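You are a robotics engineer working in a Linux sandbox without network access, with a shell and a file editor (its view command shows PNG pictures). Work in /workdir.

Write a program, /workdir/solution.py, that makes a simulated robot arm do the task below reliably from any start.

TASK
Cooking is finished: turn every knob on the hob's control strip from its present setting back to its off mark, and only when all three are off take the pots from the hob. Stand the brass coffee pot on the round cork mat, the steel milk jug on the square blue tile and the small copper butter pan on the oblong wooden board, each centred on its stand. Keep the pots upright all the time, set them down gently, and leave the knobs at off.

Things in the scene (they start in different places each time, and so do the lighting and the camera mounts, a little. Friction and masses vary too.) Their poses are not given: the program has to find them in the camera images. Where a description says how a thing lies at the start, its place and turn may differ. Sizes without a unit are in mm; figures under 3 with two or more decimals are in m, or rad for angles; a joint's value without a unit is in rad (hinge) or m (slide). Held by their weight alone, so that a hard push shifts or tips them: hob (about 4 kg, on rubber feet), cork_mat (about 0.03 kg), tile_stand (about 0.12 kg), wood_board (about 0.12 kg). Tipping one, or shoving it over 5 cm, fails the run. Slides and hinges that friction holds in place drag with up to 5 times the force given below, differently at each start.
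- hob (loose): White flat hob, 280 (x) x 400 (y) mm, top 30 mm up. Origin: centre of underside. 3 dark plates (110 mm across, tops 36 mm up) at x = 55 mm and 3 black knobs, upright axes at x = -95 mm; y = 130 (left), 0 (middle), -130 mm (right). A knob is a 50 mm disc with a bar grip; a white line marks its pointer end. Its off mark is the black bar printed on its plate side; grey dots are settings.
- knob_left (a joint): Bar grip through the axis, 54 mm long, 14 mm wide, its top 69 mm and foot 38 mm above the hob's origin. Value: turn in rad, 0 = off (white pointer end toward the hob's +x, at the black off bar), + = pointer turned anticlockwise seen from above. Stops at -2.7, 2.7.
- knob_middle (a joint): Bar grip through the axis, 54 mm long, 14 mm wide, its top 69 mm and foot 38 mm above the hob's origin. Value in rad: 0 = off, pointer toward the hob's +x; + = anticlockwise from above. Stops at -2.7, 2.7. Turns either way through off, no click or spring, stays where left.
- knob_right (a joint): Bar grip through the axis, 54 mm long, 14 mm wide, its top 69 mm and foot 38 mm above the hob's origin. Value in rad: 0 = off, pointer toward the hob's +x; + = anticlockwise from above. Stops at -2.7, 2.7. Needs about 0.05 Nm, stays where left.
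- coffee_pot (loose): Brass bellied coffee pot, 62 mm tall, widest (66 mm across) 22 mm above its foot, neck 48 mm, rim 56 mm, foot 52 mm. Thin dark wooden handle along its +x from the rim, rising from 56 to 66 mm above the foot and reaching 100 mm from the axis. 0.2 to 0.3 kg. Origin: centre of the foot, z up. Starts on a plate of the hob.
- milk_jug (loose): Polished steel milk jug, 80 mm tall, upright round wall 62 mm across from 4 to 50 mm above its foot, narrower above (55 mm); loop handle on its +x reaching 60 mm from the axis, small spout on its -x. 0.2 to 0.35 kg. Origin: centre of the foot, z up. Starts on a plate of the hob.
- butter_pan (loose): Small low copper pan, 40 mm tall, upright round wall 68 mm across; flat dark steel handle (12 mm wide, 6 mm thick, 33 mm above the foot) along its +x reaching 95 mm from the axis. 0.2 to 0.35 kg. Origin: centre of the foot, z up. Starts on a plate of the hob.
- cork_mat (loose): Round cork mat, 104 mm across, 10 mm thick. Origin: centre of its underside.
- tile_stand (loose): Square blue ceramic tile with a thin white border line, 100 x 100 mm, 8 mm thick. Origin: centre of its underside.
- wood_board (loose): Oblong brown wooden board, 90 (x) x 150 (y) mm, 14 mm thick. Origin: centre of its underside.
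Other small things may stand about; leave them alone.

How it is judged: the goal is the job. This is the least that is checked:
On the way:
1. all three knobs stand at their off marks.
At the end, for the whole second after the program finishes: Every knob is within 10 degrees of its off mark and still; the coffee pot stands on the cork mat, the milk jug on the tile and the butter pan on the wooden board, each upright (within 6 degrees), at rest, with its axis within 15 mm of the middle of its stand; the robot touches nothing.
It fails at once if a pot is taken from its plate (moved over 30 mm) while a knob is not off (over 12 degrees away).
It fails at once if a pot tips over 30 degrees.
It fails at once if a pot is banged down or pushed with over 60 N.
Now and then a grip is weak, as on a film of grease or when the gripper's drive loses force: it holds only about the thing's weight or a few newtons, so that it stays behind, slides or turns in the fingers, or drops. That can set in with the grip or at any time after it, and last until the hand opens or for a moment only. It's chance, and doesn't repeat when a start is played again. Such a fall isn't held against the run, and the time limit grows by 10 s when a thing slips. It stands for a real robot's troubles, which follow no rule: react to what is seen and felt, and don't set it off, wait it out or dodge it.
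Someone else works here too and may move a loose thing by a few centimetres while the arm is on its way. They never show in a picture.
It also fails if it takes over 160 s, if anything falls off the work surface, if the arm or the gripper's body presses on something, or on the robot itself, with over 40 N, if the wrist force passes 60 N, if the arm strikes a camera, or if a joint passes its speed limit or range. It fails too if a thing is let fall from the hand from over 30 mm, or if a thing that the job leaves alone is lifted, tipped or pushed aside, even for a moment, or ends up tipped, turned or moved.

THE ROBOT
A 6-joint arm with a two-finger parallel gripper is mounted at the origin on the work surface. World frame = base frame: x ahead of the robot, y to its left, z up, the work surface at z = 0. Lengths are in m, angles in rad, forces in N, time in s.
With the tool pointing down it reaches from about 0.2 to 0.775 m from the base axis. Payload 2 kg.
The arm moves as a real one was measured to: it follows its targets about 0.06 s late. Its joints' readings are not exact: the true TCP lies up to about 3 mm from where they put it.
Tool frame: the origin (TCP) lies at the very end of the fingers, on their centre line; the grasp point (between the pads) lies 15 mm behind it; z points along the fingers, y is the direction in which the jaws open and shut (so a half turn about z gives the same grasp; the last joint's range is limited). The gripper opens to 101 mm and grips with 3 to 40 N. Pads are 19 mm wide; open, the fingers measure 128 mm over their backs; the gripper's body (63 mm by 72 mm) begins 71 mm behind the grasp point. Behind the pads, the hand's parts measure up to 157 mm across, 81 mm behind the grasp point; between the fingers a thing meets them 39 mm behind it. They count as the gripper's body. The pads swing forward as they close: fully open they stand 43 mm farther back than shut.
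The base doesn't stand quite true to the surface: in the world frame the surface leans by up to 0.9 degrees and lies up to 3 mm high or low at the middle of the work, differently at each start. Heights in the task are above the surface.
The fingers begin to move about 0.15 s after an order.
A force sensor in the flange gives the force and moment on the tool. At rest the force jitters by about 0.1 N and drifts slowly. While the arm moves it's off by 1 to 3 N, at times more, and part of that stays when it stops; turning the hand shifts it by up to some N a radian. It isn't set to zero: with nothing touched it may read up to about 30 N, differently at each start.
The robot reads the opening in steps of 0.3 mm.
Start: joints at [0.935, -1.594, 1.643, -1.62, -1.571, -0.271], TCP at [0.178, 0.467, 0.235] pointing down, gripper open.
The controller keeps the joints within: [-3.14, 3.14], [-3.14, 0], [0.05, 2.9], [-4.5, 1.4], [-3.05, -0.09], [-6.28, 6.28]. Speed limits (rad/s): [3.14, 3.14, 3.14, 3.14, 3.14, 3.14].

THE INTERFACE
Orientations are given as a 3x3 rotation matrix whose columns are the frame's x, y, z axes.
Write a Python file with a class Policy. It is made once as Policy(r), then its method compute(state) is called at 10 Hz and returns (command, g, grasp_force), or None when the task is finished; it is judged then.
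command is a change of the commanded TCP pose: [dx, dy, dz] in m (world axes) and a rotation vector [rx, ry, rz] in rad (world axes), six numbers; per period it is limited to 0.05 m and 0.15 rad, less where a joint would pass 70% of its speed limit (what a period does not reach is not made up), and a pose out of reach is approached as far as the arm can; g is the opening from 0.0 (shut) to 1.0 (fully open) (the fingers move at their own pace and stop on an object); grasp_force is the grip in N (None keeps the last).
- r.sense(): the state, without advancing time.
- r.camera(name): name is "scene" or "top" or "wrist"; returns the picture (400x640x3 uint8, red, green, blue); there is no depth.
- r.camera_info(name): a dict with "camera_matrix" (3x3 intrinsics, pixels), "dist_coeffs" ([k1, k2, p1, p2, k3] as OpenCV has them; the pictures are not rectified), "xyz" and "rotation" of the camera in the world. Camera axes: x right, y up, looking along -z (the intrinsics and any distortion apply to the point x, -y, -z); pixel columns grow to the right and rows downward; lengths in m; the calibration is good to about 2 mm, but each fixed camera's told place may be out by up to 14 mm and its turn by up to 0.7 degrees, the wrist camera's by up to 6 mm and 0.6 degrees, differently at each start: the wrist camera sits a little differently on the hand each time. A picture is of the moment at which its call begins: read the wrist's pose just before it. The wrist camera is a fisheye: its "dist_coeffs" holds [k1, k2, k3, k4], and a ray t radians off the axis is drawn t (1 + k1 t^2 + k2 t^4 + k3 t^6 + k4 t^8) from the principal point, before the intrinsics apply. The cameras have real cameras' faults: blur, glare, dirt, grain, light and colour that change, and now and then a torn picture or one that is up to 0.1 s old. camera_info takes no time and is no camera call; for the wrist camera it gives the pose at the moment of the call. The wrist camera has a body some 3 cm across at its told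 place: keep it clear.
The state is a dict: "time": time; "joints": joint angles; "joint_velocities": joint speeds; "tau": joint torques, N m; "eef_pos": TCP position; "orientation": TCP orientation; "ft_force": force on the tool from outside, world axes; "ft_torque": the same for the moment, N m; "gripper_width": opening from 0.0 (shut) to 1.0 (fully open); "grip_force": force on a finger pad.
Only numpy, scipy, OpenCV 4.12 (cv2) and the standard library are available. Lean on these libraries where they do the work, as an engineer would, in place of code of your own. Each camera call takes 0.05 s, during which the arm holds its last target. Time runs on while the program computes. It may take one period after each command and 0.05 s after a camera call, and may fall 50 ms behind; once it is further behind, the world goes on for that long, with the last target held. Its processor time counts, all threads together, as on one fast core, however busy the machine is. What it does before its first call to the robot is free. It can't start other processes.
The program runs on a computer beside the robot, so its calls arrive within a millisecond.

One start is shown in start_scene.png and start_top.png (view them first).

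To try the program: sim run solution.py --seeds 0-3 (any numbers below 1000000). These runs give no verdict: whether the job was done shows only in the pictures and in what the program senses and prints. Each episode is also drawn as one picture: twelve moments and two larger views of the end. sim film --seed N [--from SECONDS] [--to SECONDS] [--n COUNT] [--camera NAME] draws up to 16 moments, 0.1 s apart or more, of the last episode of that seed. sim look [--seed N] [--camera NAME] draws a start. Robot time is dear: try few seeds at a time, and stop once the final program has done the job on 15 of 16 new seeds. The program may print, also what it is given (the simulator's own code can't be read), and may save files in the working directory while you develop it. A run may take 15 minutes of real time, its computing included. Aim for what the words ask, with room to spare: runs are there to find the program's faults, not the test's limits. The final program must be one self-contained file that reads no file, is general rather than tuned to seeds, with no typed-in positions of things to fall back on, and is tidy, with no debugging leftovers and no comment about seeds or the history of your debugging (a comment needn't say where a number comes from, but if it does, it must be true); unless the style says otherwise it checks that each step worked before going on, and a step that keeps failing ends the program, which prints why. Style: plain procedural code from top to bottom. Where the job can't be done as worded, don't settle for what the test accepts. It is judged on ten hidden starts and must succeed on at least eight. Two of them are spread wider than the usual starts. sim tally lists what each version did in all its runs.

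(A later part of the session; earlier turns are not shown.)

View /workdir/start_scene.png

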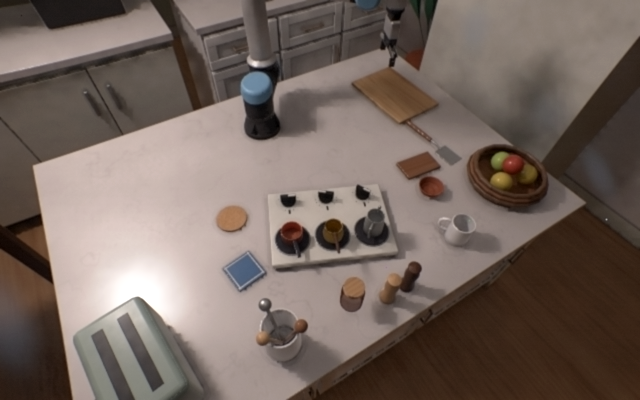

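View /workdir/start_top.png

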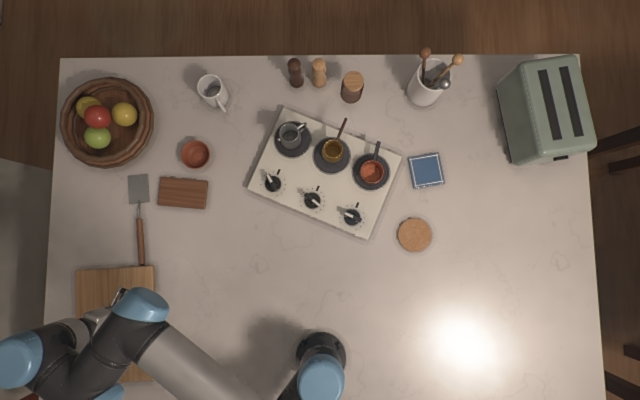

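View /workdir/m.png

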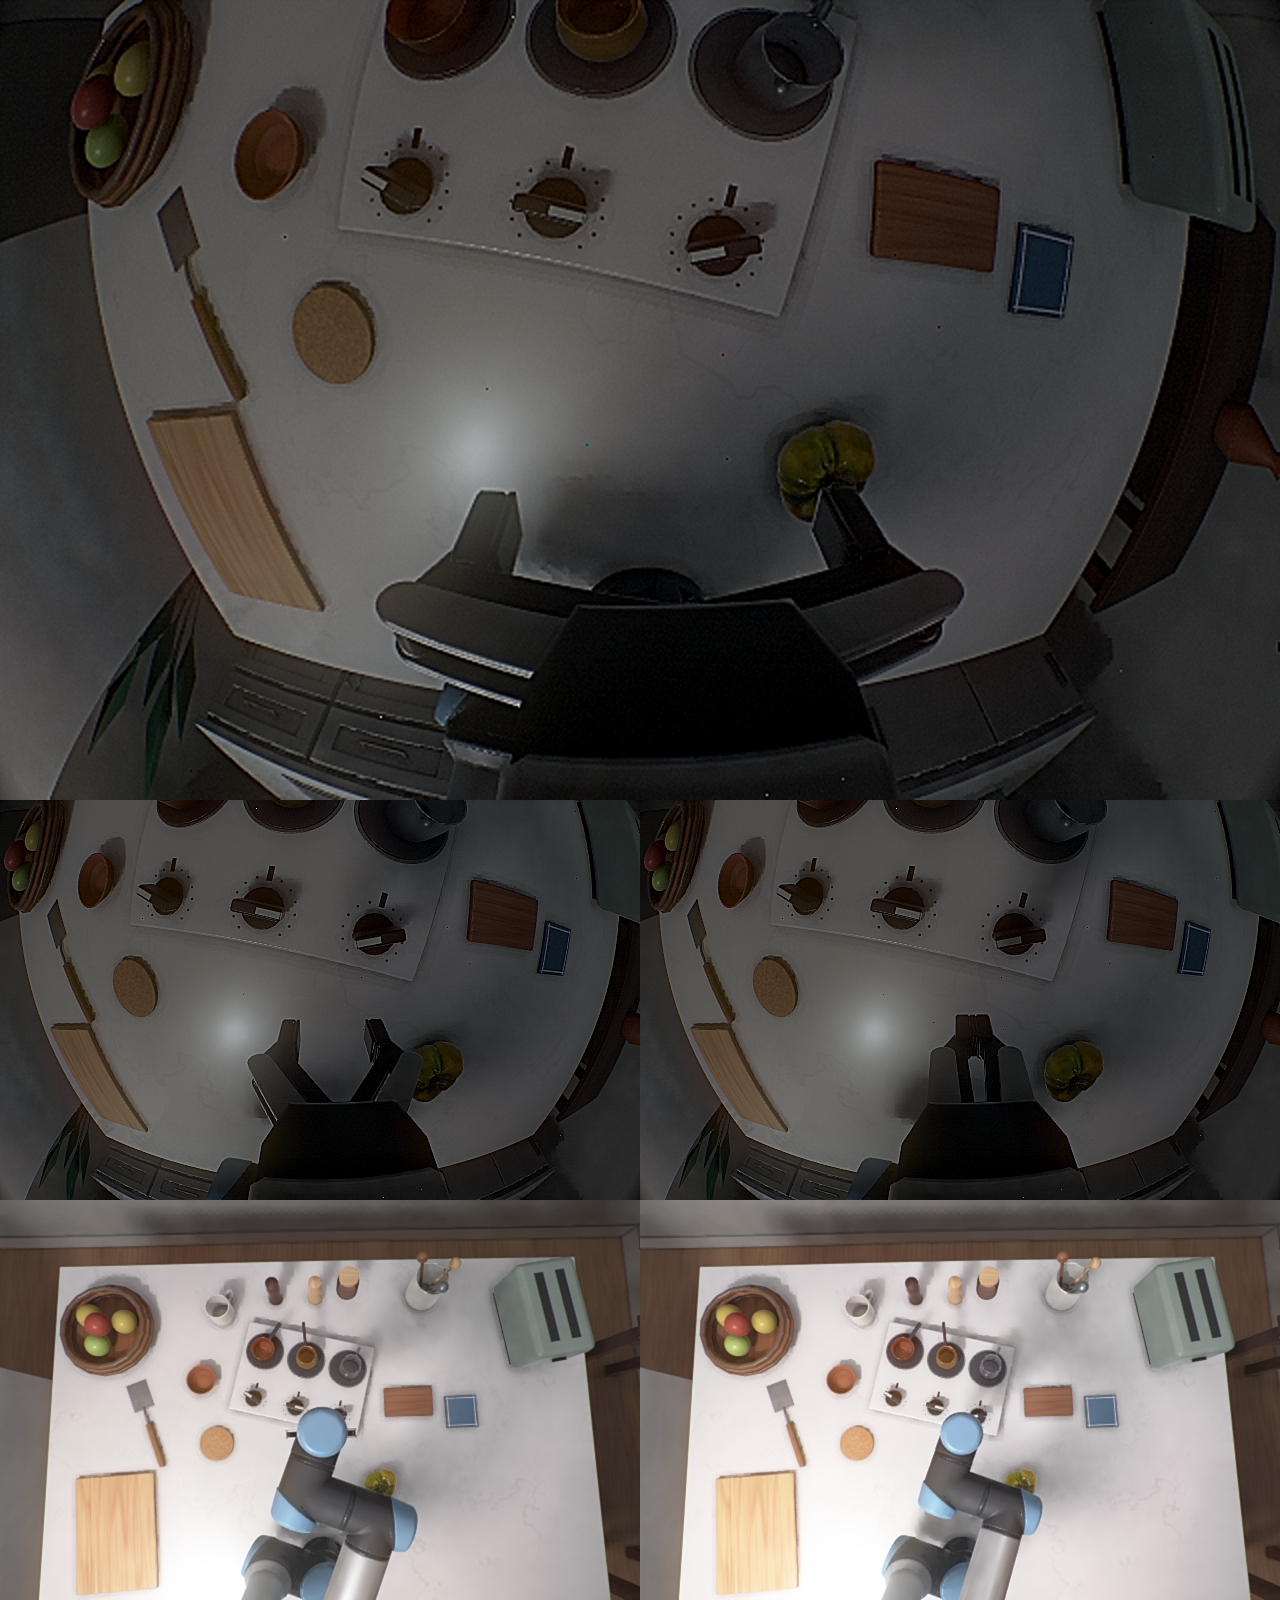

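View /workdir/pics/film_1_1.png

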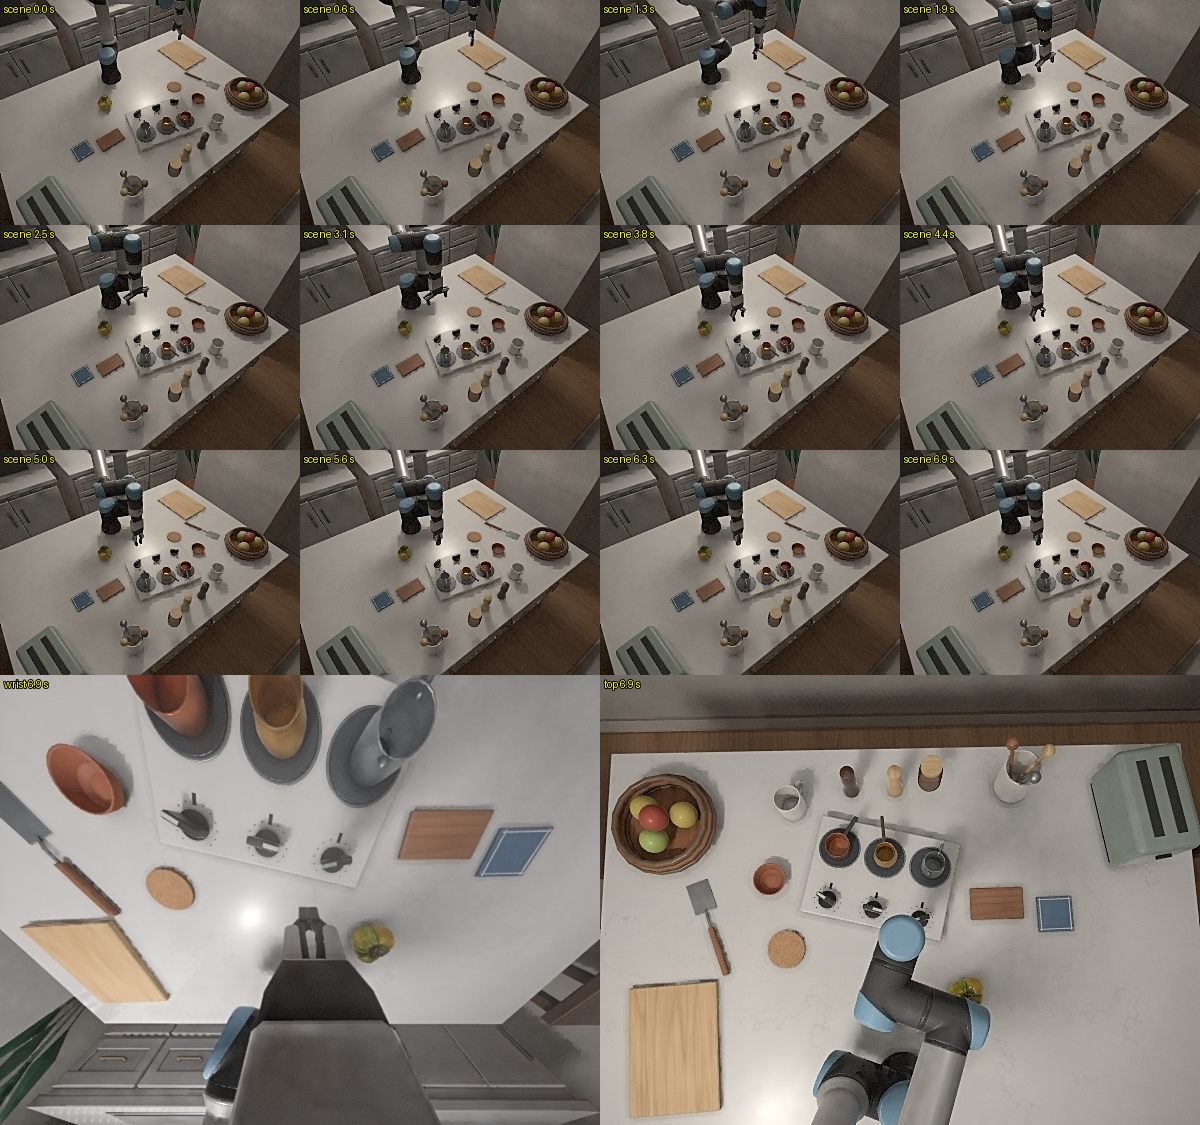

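```bash
cd /workdir; mkdir -p looks; for s in $(seq 10 41); do f=$(sim look --seed $s --camera top | awk '{print $2}'); mv $f looks/top_$s.png; done; for i in 1 2 3 4 5 6; do cp pics/look_$i.png looks/top_0$i.png; done
python3 - <<'E'
import cv2,numpy as np,glob
fs=sorted(glob.glob('looks/top_*.png'))[6:]
ims=[cv2.imread(f)[40:330,100:540] for f in fs]
for k in range(2):
  I=ims[16*k:16*k+16]
  cv2.imwrite('m%d.png'%k,np.vstack([np.hstack(I[i:i+4]) for i in range(0,16,4)]))
E
```

View /workdir/m0.png

View /workdir/m1.png

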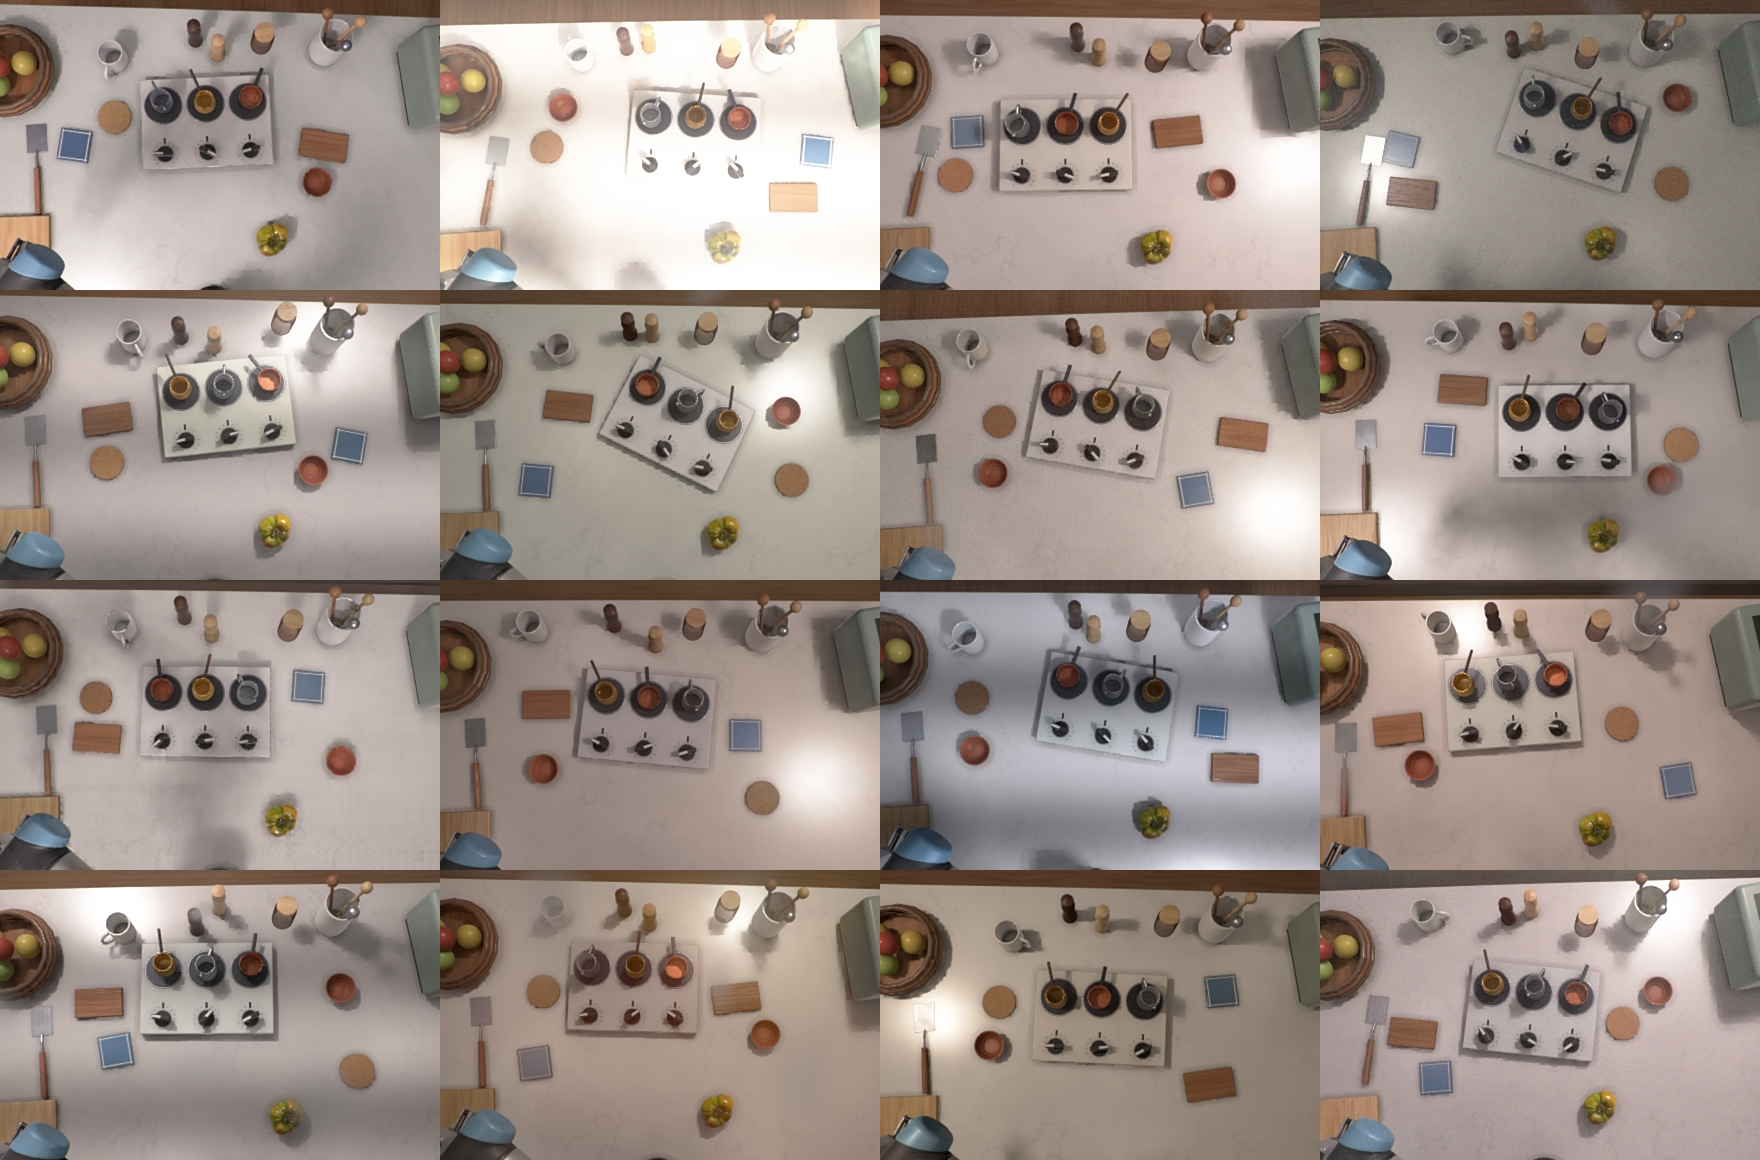

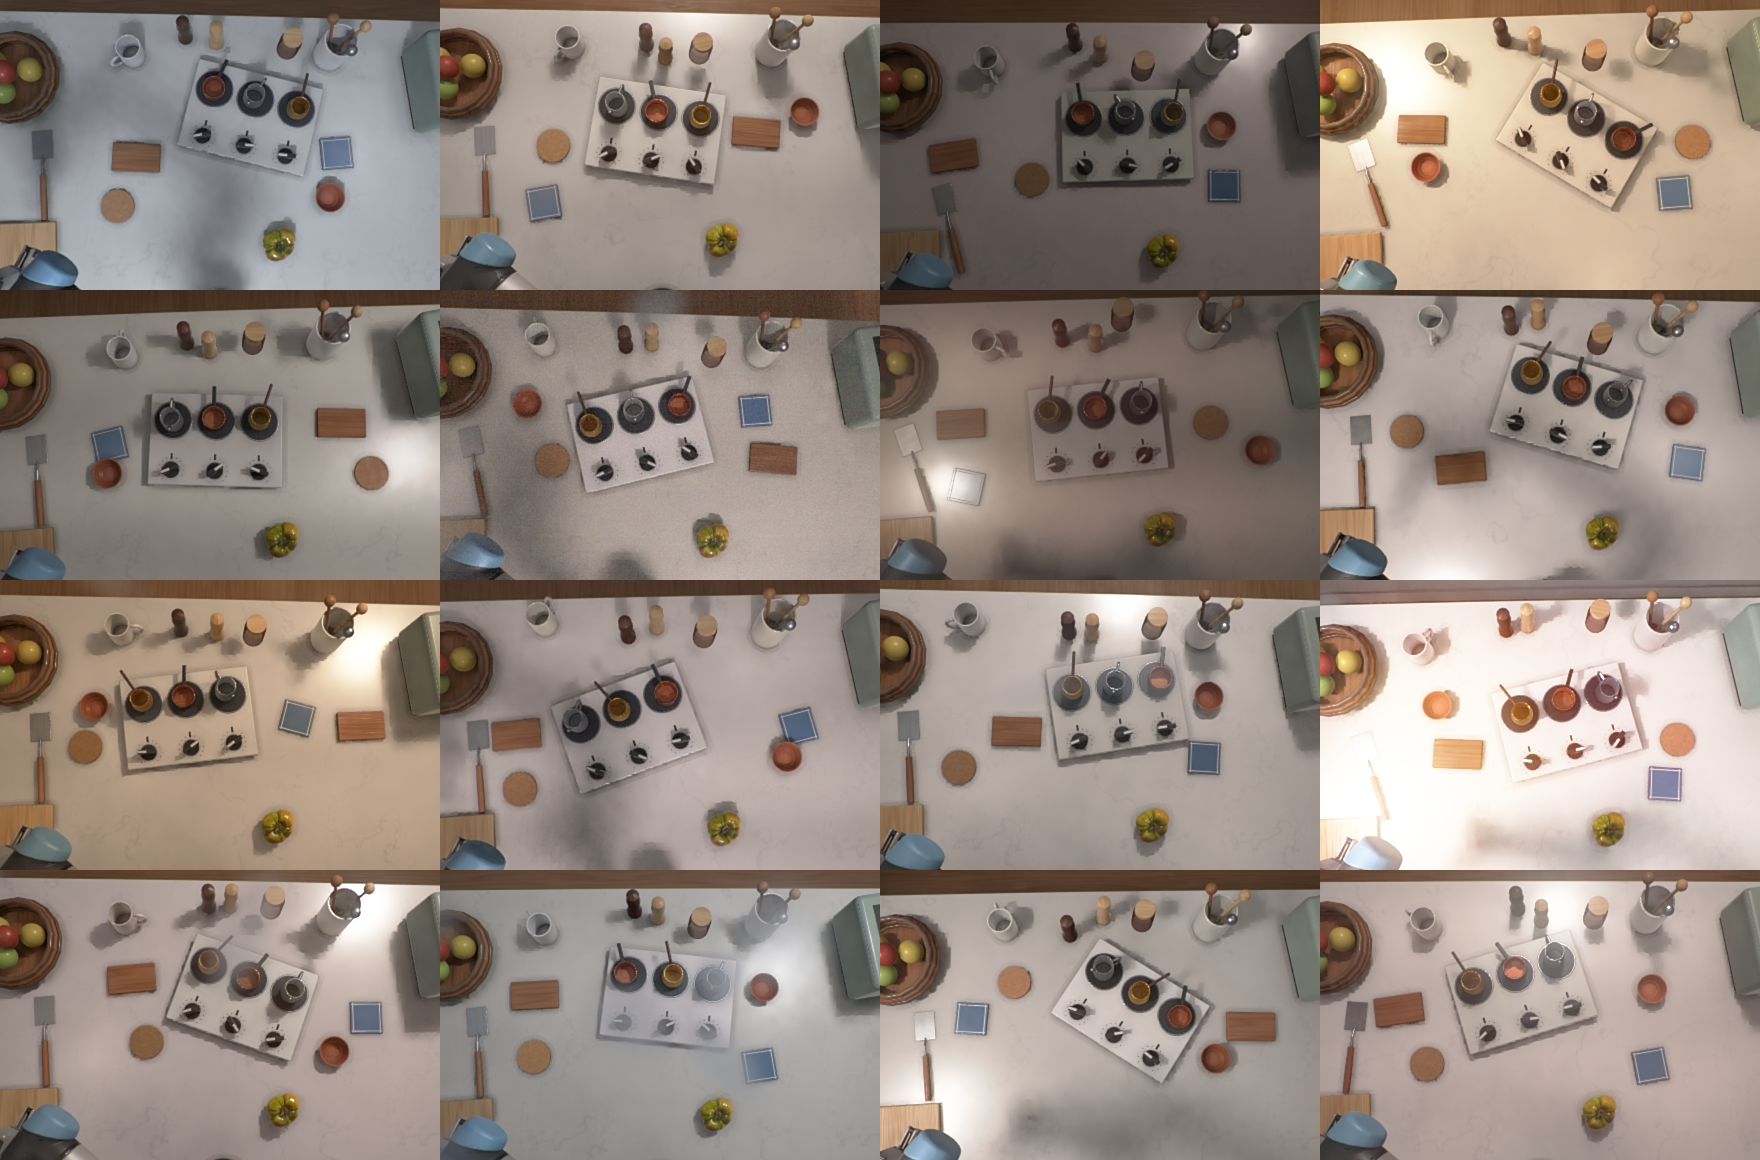

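```bash
cd /workdir; cat > core.py <<'E'
import numpy as np, cv2
from types import SimpleNamespace
from scipy.spatial.transform import Rotation
from scipy.optimize import least_squares
ROW=(0.13,0.0,-0.13)
def rot_z(a):
    c,s=np.cos(a),np.sin(a); return np.array([[c,-s,0],[s,c,0],[0,0,1.]])
def make_view(name,info,img):
    K,D=np.array(info['camera_matrix']),np.array(info['dist_coeffs'],float)
    if name!='wrist': img=cv2.undistort(img,K,D)
    return SimpleNamespace(name=name,img=img,K=K,D=D,R=np.array(info['rotation'])*[1,-1,-1],t=np.array(info['xyz'],float))
def project(v,P):
    c=(P.reshape(-1,3)-v.t)@v.R
    xy=c[:,:2]/np.maximum(c[:,2:],1e-3)
    if v.name=='wrist': uv=cv2.fisheye.distortPoints(xy[None],v.K,v.D)[0]
    else: uv=xy*v.K.diagonal()[:2]+v.K[:2,2]
    return uv.reshape(P.shape[:-1]+(2,))
def ortho(v,x,y,z):
    P=np.stack(np.broadcast_arrays(x[:,None],y[None],z),-1)
    return cv2.remap(v.img,project(v,P).astype(np.float32),None,cv2.INTER_LINEAR)
def find_hob(v):
    res=.004; x=np.arange(.05,1.0,res); y=np.arange(-.65,.65,res)
    g=np.log(ortho(v,x,y,.036).astype(np.float32).mean(2)+10)
    a=np.arange(-58,59)*res; X,Y=np.meshgrid(a,a,indexing='ij'); best=(-1,)
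    for yaw in np.radians(np.arange(-90,91,3)):
        u,w=X*np.cos(yaw)+Y*np.sin(yaw),-X*np.sin(yaw)+Y*np.cos(yaw)
        T=np.ones_like(X,np.float32)
        for yy in ROW: T[(np.hypot(u-.055,w-yy)<.055)|(np.hypot(u+.095,w-yy)<.025)]=0
        m=((abs(u)<.135)&(abs(w)<.195)).astype(np.float32)
        s=np.nan_to_num(cv2.matchTemplate(g,T,cv2.TM_CCOEFF_NORMED,mask=m),posinf=0,neginf=0)
        i,j=np.unravel_index(s.argmax(),s.shape)
        if s[i,j]>best[0]: best=(s[i,j],np.array([x[i+58],y[j+58],0,yaw]))
    return best
E
python3 - <<'E'
from core import *
import pickle,glob,time
L=pickle.load(open('data/p0.pkl','rb'))
for f in sorted(glob.glob('looks/*.png')):
    v=make_view('top',L[0][2],cv2.imread(f)[...,::-1].copy()); t=time.process_time(); s,p=find_hob(v); print(f,round(float(s),2),p.round(3),round(time.process_time()-t,2))
E
cat > probe2_body.py <<'E'
import pickle,os
np.set_printoptions(precision=4,suppress=True)
class Policy:
    def __init__(s,r):
        s.r=r; s.gen=s.run(); s.log=[]; s.g=1
    def snap(s,n,tag):
        st=s.r.sense(); i=s.r.camera_info(n); ims=[s.r.camera(n) for k in range(3)]
        s.log.append((n,st,i,ims,tag))
        return make_view(n,i,np.median(ims,0).astype(np.uint8))
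    def go(s,p,yaw):
        d=np.array(p)-s.p; w=yaw-s.yaw
        n=int(max(np.linalg.norm(d)/.035,abs(w)/.135)*1.3)+2
        k=np.minimum(1,np.minimum(np.arange(n)+1,n-np.arange(n))/(n*.22)); k/=k.sum()
        for f in k: yield np.r_[d*f,0,0,w*f],s.g,20
        s.p=s.p+d; s.yaw=yaw
        for i in range(3): yield np.zeros(6),s.g,20
        e=s.r.sense()['eef_pos']-s.p
        if np.linalg.norm(e)>.001: print('err',e); s.p=s.p+e
    def run(s):
        st=s.r.sense(); s.p=np.array(st['eef_pos']); R=st['orientation']; s.yaw=np.arctan2(R[1,0],R[0,0])
        v=s.snap('top','start'); s.snap('scene','start')
        sc,h=find_hob(v); print(sc,h)
        W=lambda *q: h[:3]+rot_z(h[3])@np.array(q)
        for tag,p,yaw in [('ovL',[h[0]-.02,.27,.25],0),('ovR',[h[0]-.02,-.27,.25],0),('c1',W(-.03,-.05,.16),h[3]+1.5),('c2',W(-.03,.05,.16),h[3]-1.5),('c3',W(.02,0,.16),h[3]-3),('c4',W(-.07,0,.16),h[3]),
             ('p0',W(.055,.13,.145),h[3]),('p1',W(.055,0,.145),h[3]),('p2',W(.055,-.13,.145),h[3]),('k2',W(-.095,-.13,.10),h[3])]:
            yield from s.go(p,yaw); s.snap('wrist',tag)
        if len(os.listdir('data'))==1:
          for g in (0,.3,.6,.67,.85):
            s.g=g
            yield from s.go(W(-.035,0,.10),h[3])
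            for i in range(6): yield np.zeros(6),s.g,20
            yield from s.go(W(-.035,0,.042-.03*g*g),h[3])
            f0=s.r.sense()['ft_force']; tr=[]
            for i in range(40):
                st=s.r.sense(); f=st['ft_force']-f0; tr.append((round(s.p[2]*1e3,1),round(st['eef_pos'][2]*1e3,1),round(f[2],1)))
                if f[2]>3: break
                s.p[2]-=.0008; yield np.r_[0,0,-.0008,0,0,0],s.g,20
            for i in range(2):
                yield np.zeros(6),s.g,20
                st=s.r.sense(); f=st['ft_force']-f0; tr.append((round(s.p[2]*1e3,1),round(st['eef_pos'][2]*1e3,1),round(f[2],1)))
            print(g,st['gripper_width'],np.array(tr[-6:]).tolist())
            yield from s.go(W(-.035,0,.06),h[3])
        pickle.dump(s.log,open('data/p%d.pkl'%len(os.listdir('data')),'wb'))
    def compute(s,state): return next(s.gen,None)
E
cat core.py probe2_body.py > probe2.py
```

```text
looks/top_01.png 0.87 [ 0.546  0.07   0.    -0.209] 0.93
looks/top_02.png 0.86 [0.59  0.006 0.    0.262] 0.92
looks/top_03.png 0.87 [ 0.526  0.062  0.    -0.052] 0.77
looks/top_04.png 0.85 [0.578 0.106 0.    0.262] 0.62
looks/top_05.png 0.87 [ 0.566 -0.01   0.     0.209] 0.62
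looks/top_06.png 0.85 [0.554 0.13  0.    0.471] 0.62
looks/top_10.png 0.86 [0.594 0.058 0.    0.052] 0.61
looks/top_11.png 0.86 [ 0.546 -0.086  0.    -0.105] 0.6
looks/top_12.png 0.87 [0.526 0.122 0.    0.   ] 0.61
looks/top_13.png 0.87 [ 0.57  -0.082  0.    -0.314] 0.62
looks/top_14.png 0.77 [0.61  0.002 0.    0.105] 0.62
looks/top_15.png 0.85 [ 0.562 -0.034  0.    -0.471] 0.62
looks/top_16.png 0.88 [ 0.558  0.026  0.    -0.209] 0.66
looks/top_17.png 0.87 [ 0.534 -0.058  0.     0.   ] 0.67
looks/top_18.png 0.86 [ 0.566  0.062  0.    -0.052] 0.65
looks/top_19.png 0.89 [ 0.546  0.058  0.    -0.105] 0.67
looks/top_20.png 0.85 [ 0.582 -0.006  0.    -0.209] 0.69
looks/top_21.png 0.81 [0.598 0.102 0.    0.052] 0.61
looks/top_22.png 0.83 [0.606 0.054 0.    0.   ] 0.69
looks/top_23.png 0.83 [ 0.61   0.098  0.    -0.052] 0.72
looks/top_24.png 0.87 [ 0.514  0.014  0.    -0.052] 0.74
looks/top_25.png 0.85 [ 0.538  0.042  0.    -0.105] 0.76
looks/top_26.png 0.89 [ 0.61  -0.078  0.    -0.262] 0.68
looks/top_27.png 0.86 [ 0.566  0.03   0.    -0.157] 0.63
looks/top_28.png 0.86 [ 0.55  -0.062  0.     0.   ] 0.64
looks/top_29.png 0.86 [ 0.554 -0.094  0.    -0.576] 0.65
looks/top_30.png 0.86 [ 0.51   0.034  0.    -0.052] 0.66
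looks/top_31.png 0.88 [0.53  0.078 0.    0.209] 0.63
looks/top_32.png 0.86 [0.542 0.022 0.    0.105] 0.63
looks/top_33.png 0.84 [ 0.61  -0.066  0.    -0.314] 0.66
looks/top_34.png 0.88 [0.546 0.118 0.    0.105] 0.66
looks/top_35.png 0.84 [0.522 0.114 0.    0.314] 0.73
looks/top_36.png 0.78 [ 0.582 -0.034  0.     0.157] 0.64
looks/top_37.png 0.87 [ 0.534 -0.062  0.     0.209] 0.63
looks/top_38.png 0.83 [ 0.578 -0.05   0.    -0.367] 0.74
looks/top_39.png 0.74 [ 0.578 -0.01   0.    -0.105] 0.93
looks/top_40.png 0.88 [ 0.538 -0.074  0.    -0.576] 0.76
looks/top_41.png 0.79 [0.594 0.078 0.    0.262] 0.78
```

```bash
cd /workdir; sim run probe2.py --seeds 32; sim run probe2.py --seeds 39;  sim run probe2.py --seeds 11; ls data
python3 - <<'E'
import pickle,cv2,numpy as np
for k in (1,2,3):
  L=pickle.load(open('data/p%d.pkl'%k,'rb'))
  I=[l[3][0][...,::-1] for l in L]
  cv2.imwrite('m%d.png'%k,np.vstack([np.hstack(I[i:i+3]) for i in range(0,12,3)]))
E
```

View /workdir/m1.png

View /workdir/m3.png

```text
seed 32: ran (43.24 s, 0.44 s of it while the program computed)
  peaks (forces smoothed over 0.04 s; joint_speed as a share of its limit): {'wrist_N': 23.54, 'joint_speed': 0.41}
  printed:
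    0.8535753 [0.53   0.026  0.     0.0524]
    0 0.0 [[34.0, 34.4, 0.0], [33.2, 33.6, -0.4], [32.4, 32.8, -0.2], [31.6, 32.2, 15.0], [31.6, 32.2, 16.5], [31.6, 32.2, 15.7]]
    0.3 0.3015575396825397 [[31.3, 31.7, 0.1], [30.5, 30.9, 0.0], [29.7, 30.1, 0.2], [28.9, 29.3, 5.8], [28.9, 29.2, 9.1], [28.9, 29.2, 8.6]]
    0.6 0.6004464285714285 [[22.4, 22.8, -0.2], [21.6, 22.0, -1.1], [20.8, 21.2, -0.2], [20.0, 20.8, 18.8], [20.0, 20.8, 20.0], [20.0, 20.8, 19.4]]
    0.67 0.6725 [[19.7, 20.1, -0.1], [18.9, 19.3, 0.4], [18.1, 18.5, 0.1], [17.3, 17.9, 13.5], [17.3, 17.9, 15.4], [17.3, 17.9, 14.5]]
    0.85 0.8512996031746032 [[9.1, 9.5, -0.0], [8.3, 8.7, 0.3], [7.5, 7.9, 0.1], [6.7, 7.2, 10.7], [6.7, 7.2, 12.4], [6.7, 7.2, 11.8]]
seed 32 drawn, picture: /workdir/pics/film_2_32.png
1 run
seed 39: ran (22.33 s, 0.43 s of it while the program computed)
  peaks (forces smoothed over 0.04 s; joint_speed as a share of its limit): {'wrist_N': 2.44, 'joint_speed': 0.41}
  printed:
    0.755843 [ 0.586  -0.034   0.     -0.1047]
seed 39 drawn, picture: /workdir/pics/film_3_39.png
1 run
seed 11: ran (22.12 s, 0.42 s of it while the program computed)
  peaks (forces smoothed over 0.04 s; joint_speed as a share of its limit): {'wrist_N': 2.44, 'joint_speed': 0.41}
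  printed:
    0.8488492 [ 0.542  -0.09    0.     -0.0524]
seed 11 drawn, picture: /workdir/pics/film_4_11.png
1 run
p0.pkl
p1.pkl
p2.pkl
p3.pkl
```

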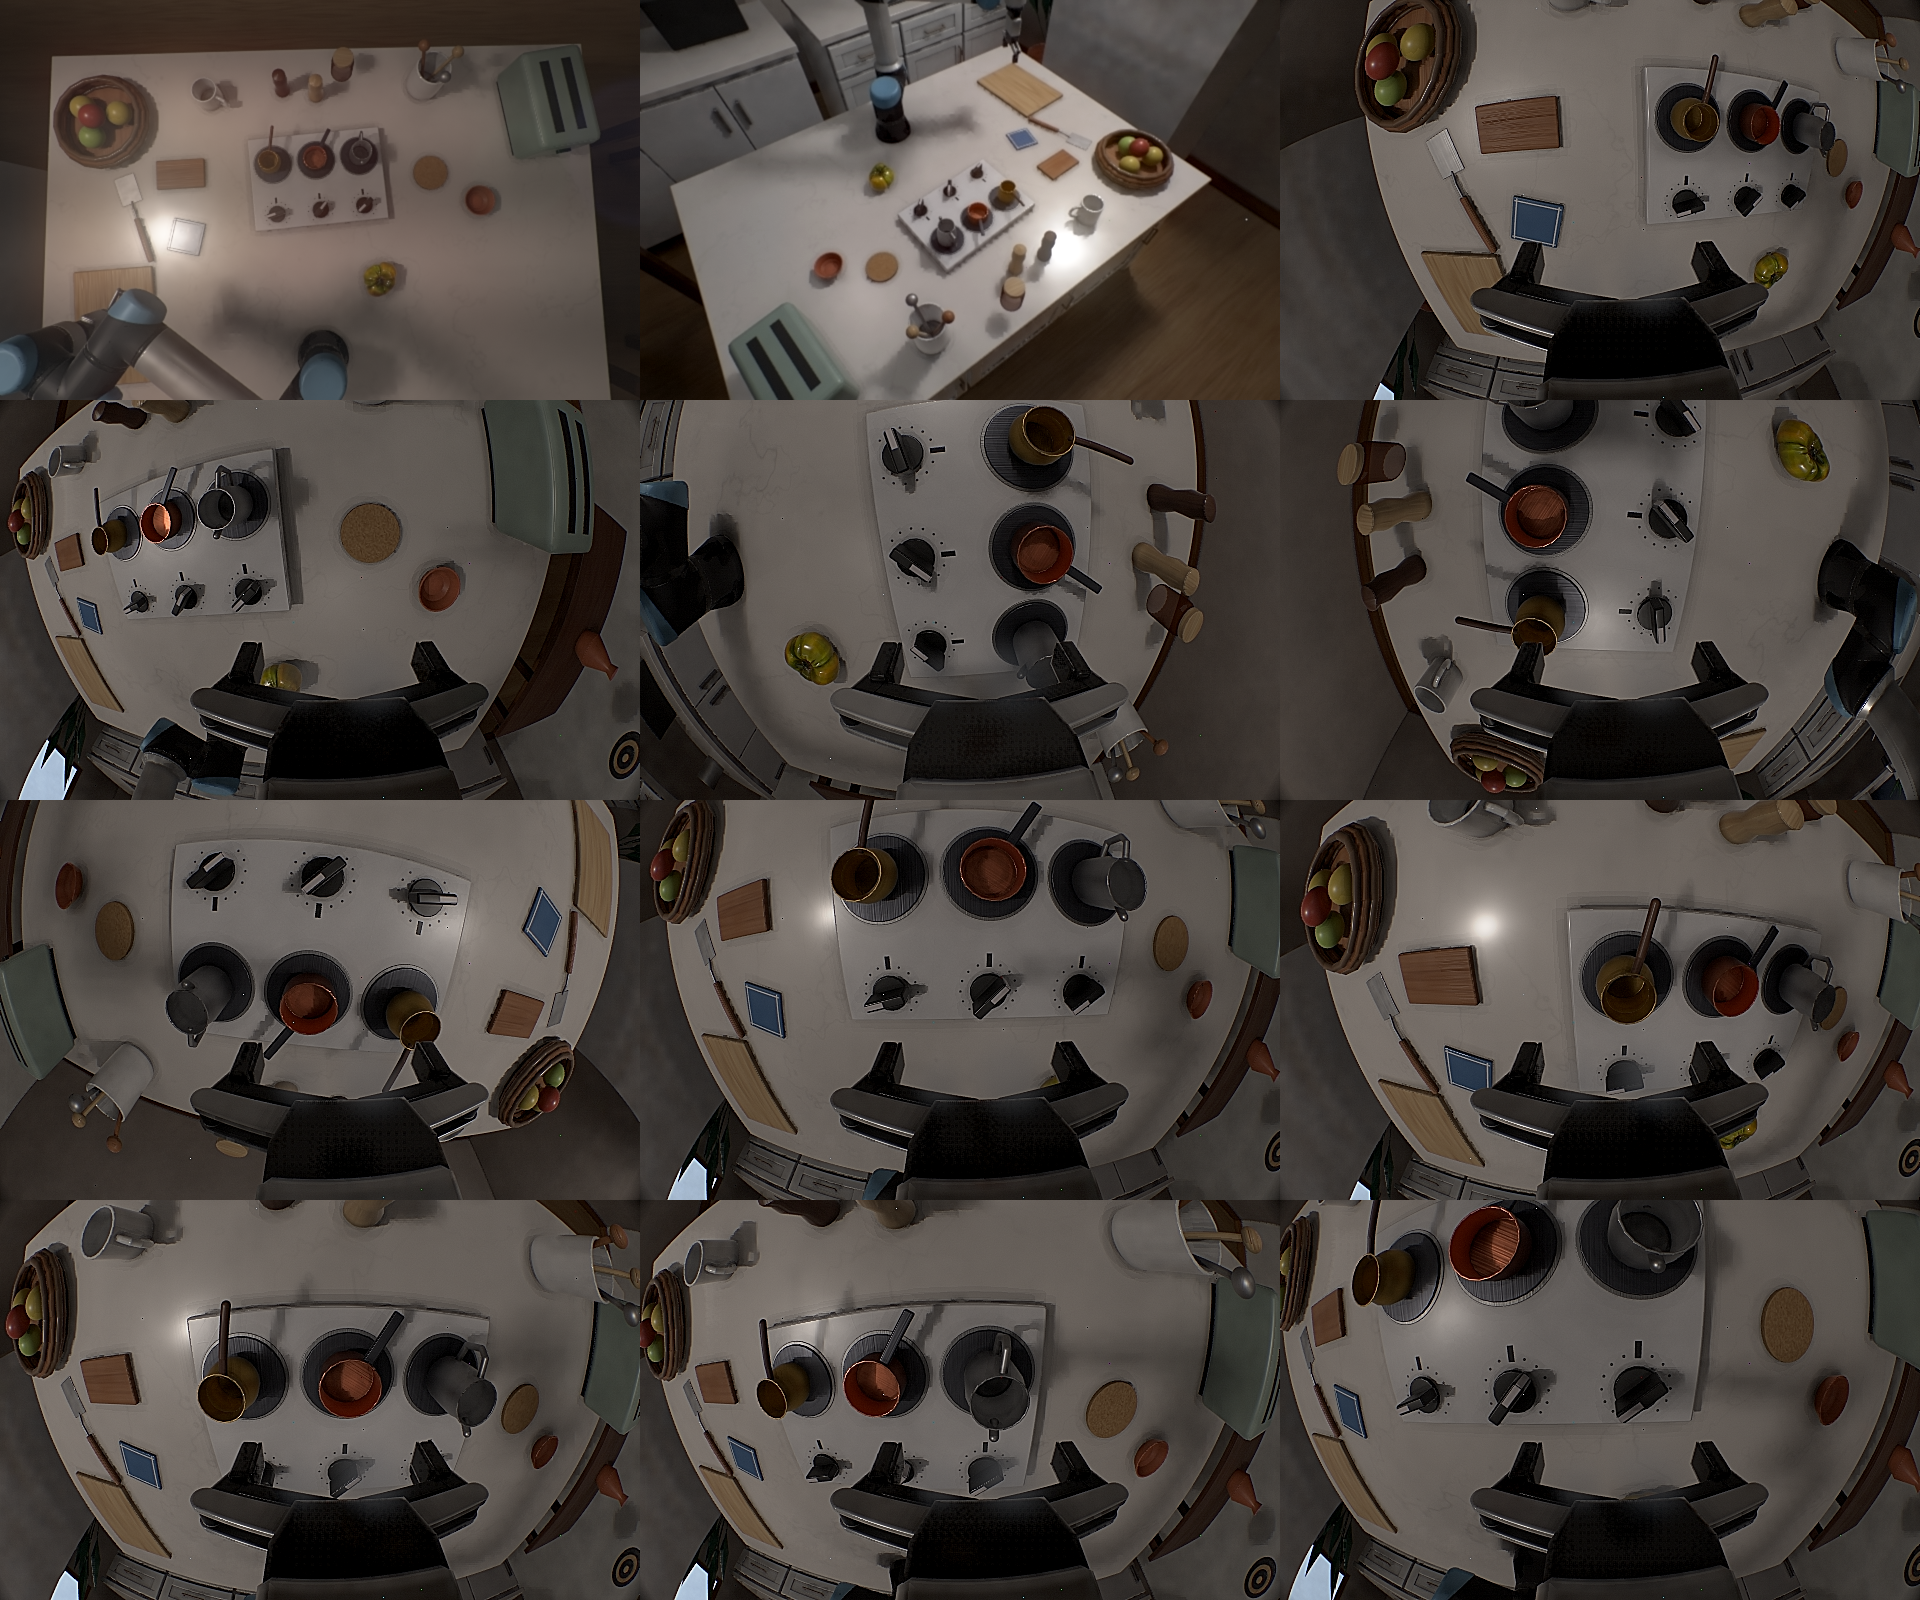

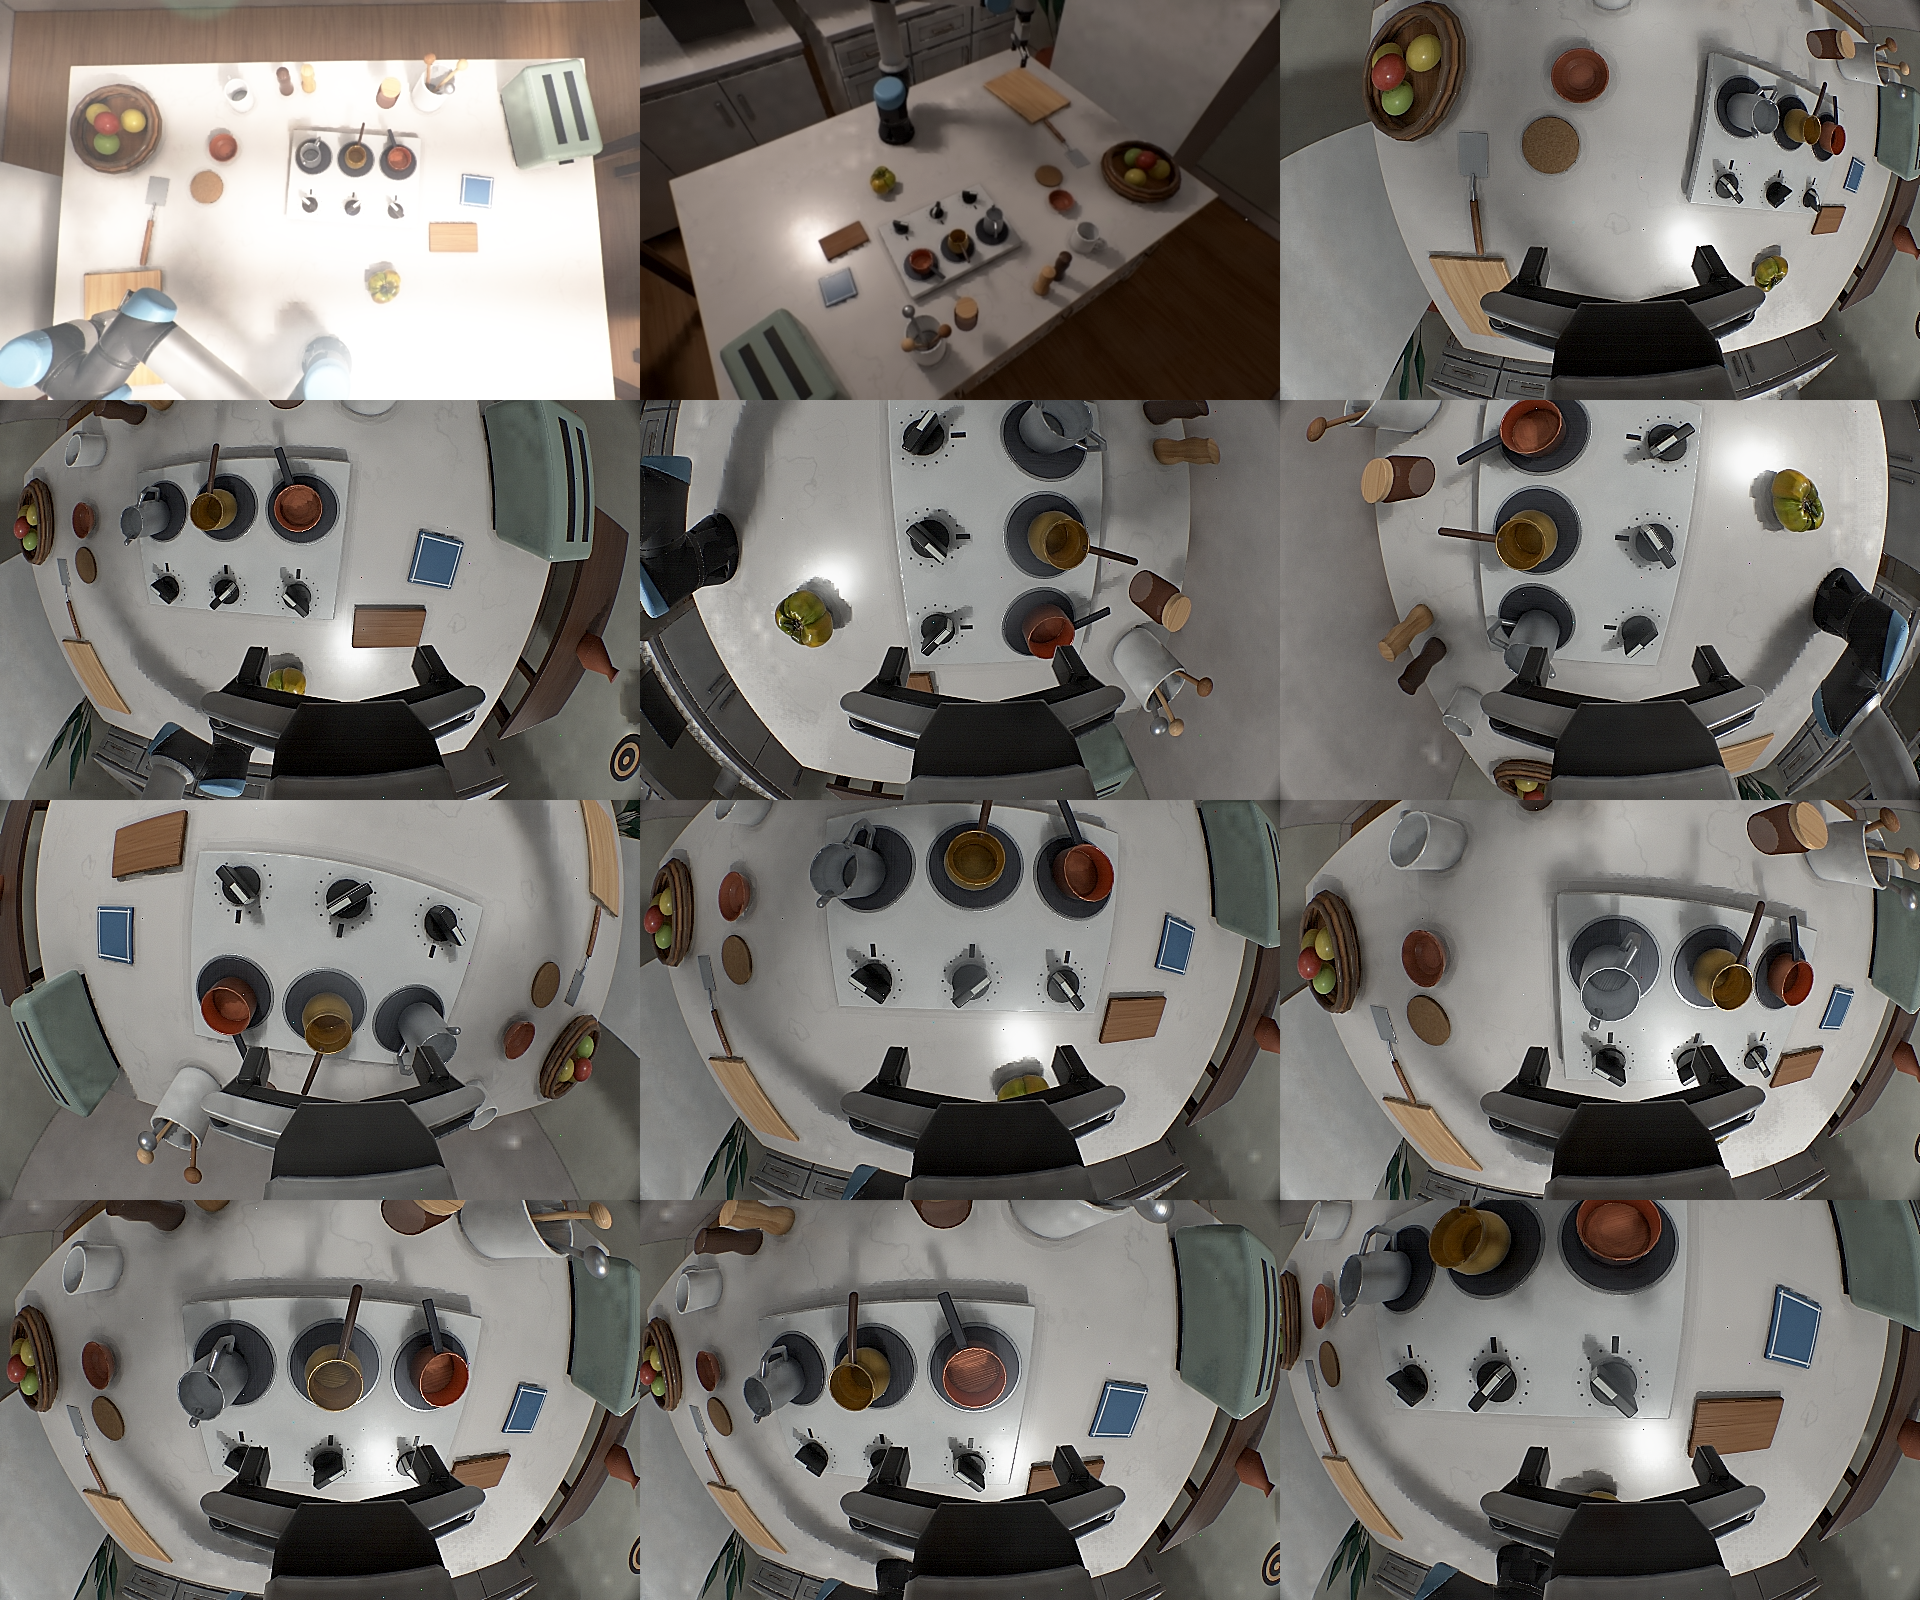

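```bash
cd /workdir; cat > t1.py <<'E'
from core import *
import pickle
rows=[]
for k in (1,2,3):
  L=pickle.load(open('data/p%d.pkl'%k,'rb'))
  V={(l[4] if l[0]=='wrist' else l[0]):make_view(l[0],l[2],np.median(l[3],0).astype(np.uint8)) for l in L}
  s,h=find_hob(V['top'])
  for tag in ('c3','c4'):
    row=[]
    for y in ROW:
      c=h[:3]+rot_z(h[3])@[-.095,y,0]; a=np.arange(60,-60,-.5)*1e-3
      row.append(ortho(V[tag],c[0]+a,c[1]+a,.069))
    for y,t in zip(ROW,('p0','p1','p2')):
      c=h[:3]+rot_z(h[3])@[.055+.02,y,0]; a=np.arange(90,-90,-.75)*1e-3
      row.append(ortho(V[t if tag=='c3' else 'c4'],c[0]+a,c[1]+a,.09))
    rows.append(np.hstack(row))
cv2.imwrite('m.png',(255*(np.vstack(rows)[...,::-1]/255.)**.7).astype(np.uint8))
E
python3 t1.py
```

View /workdir/m.png

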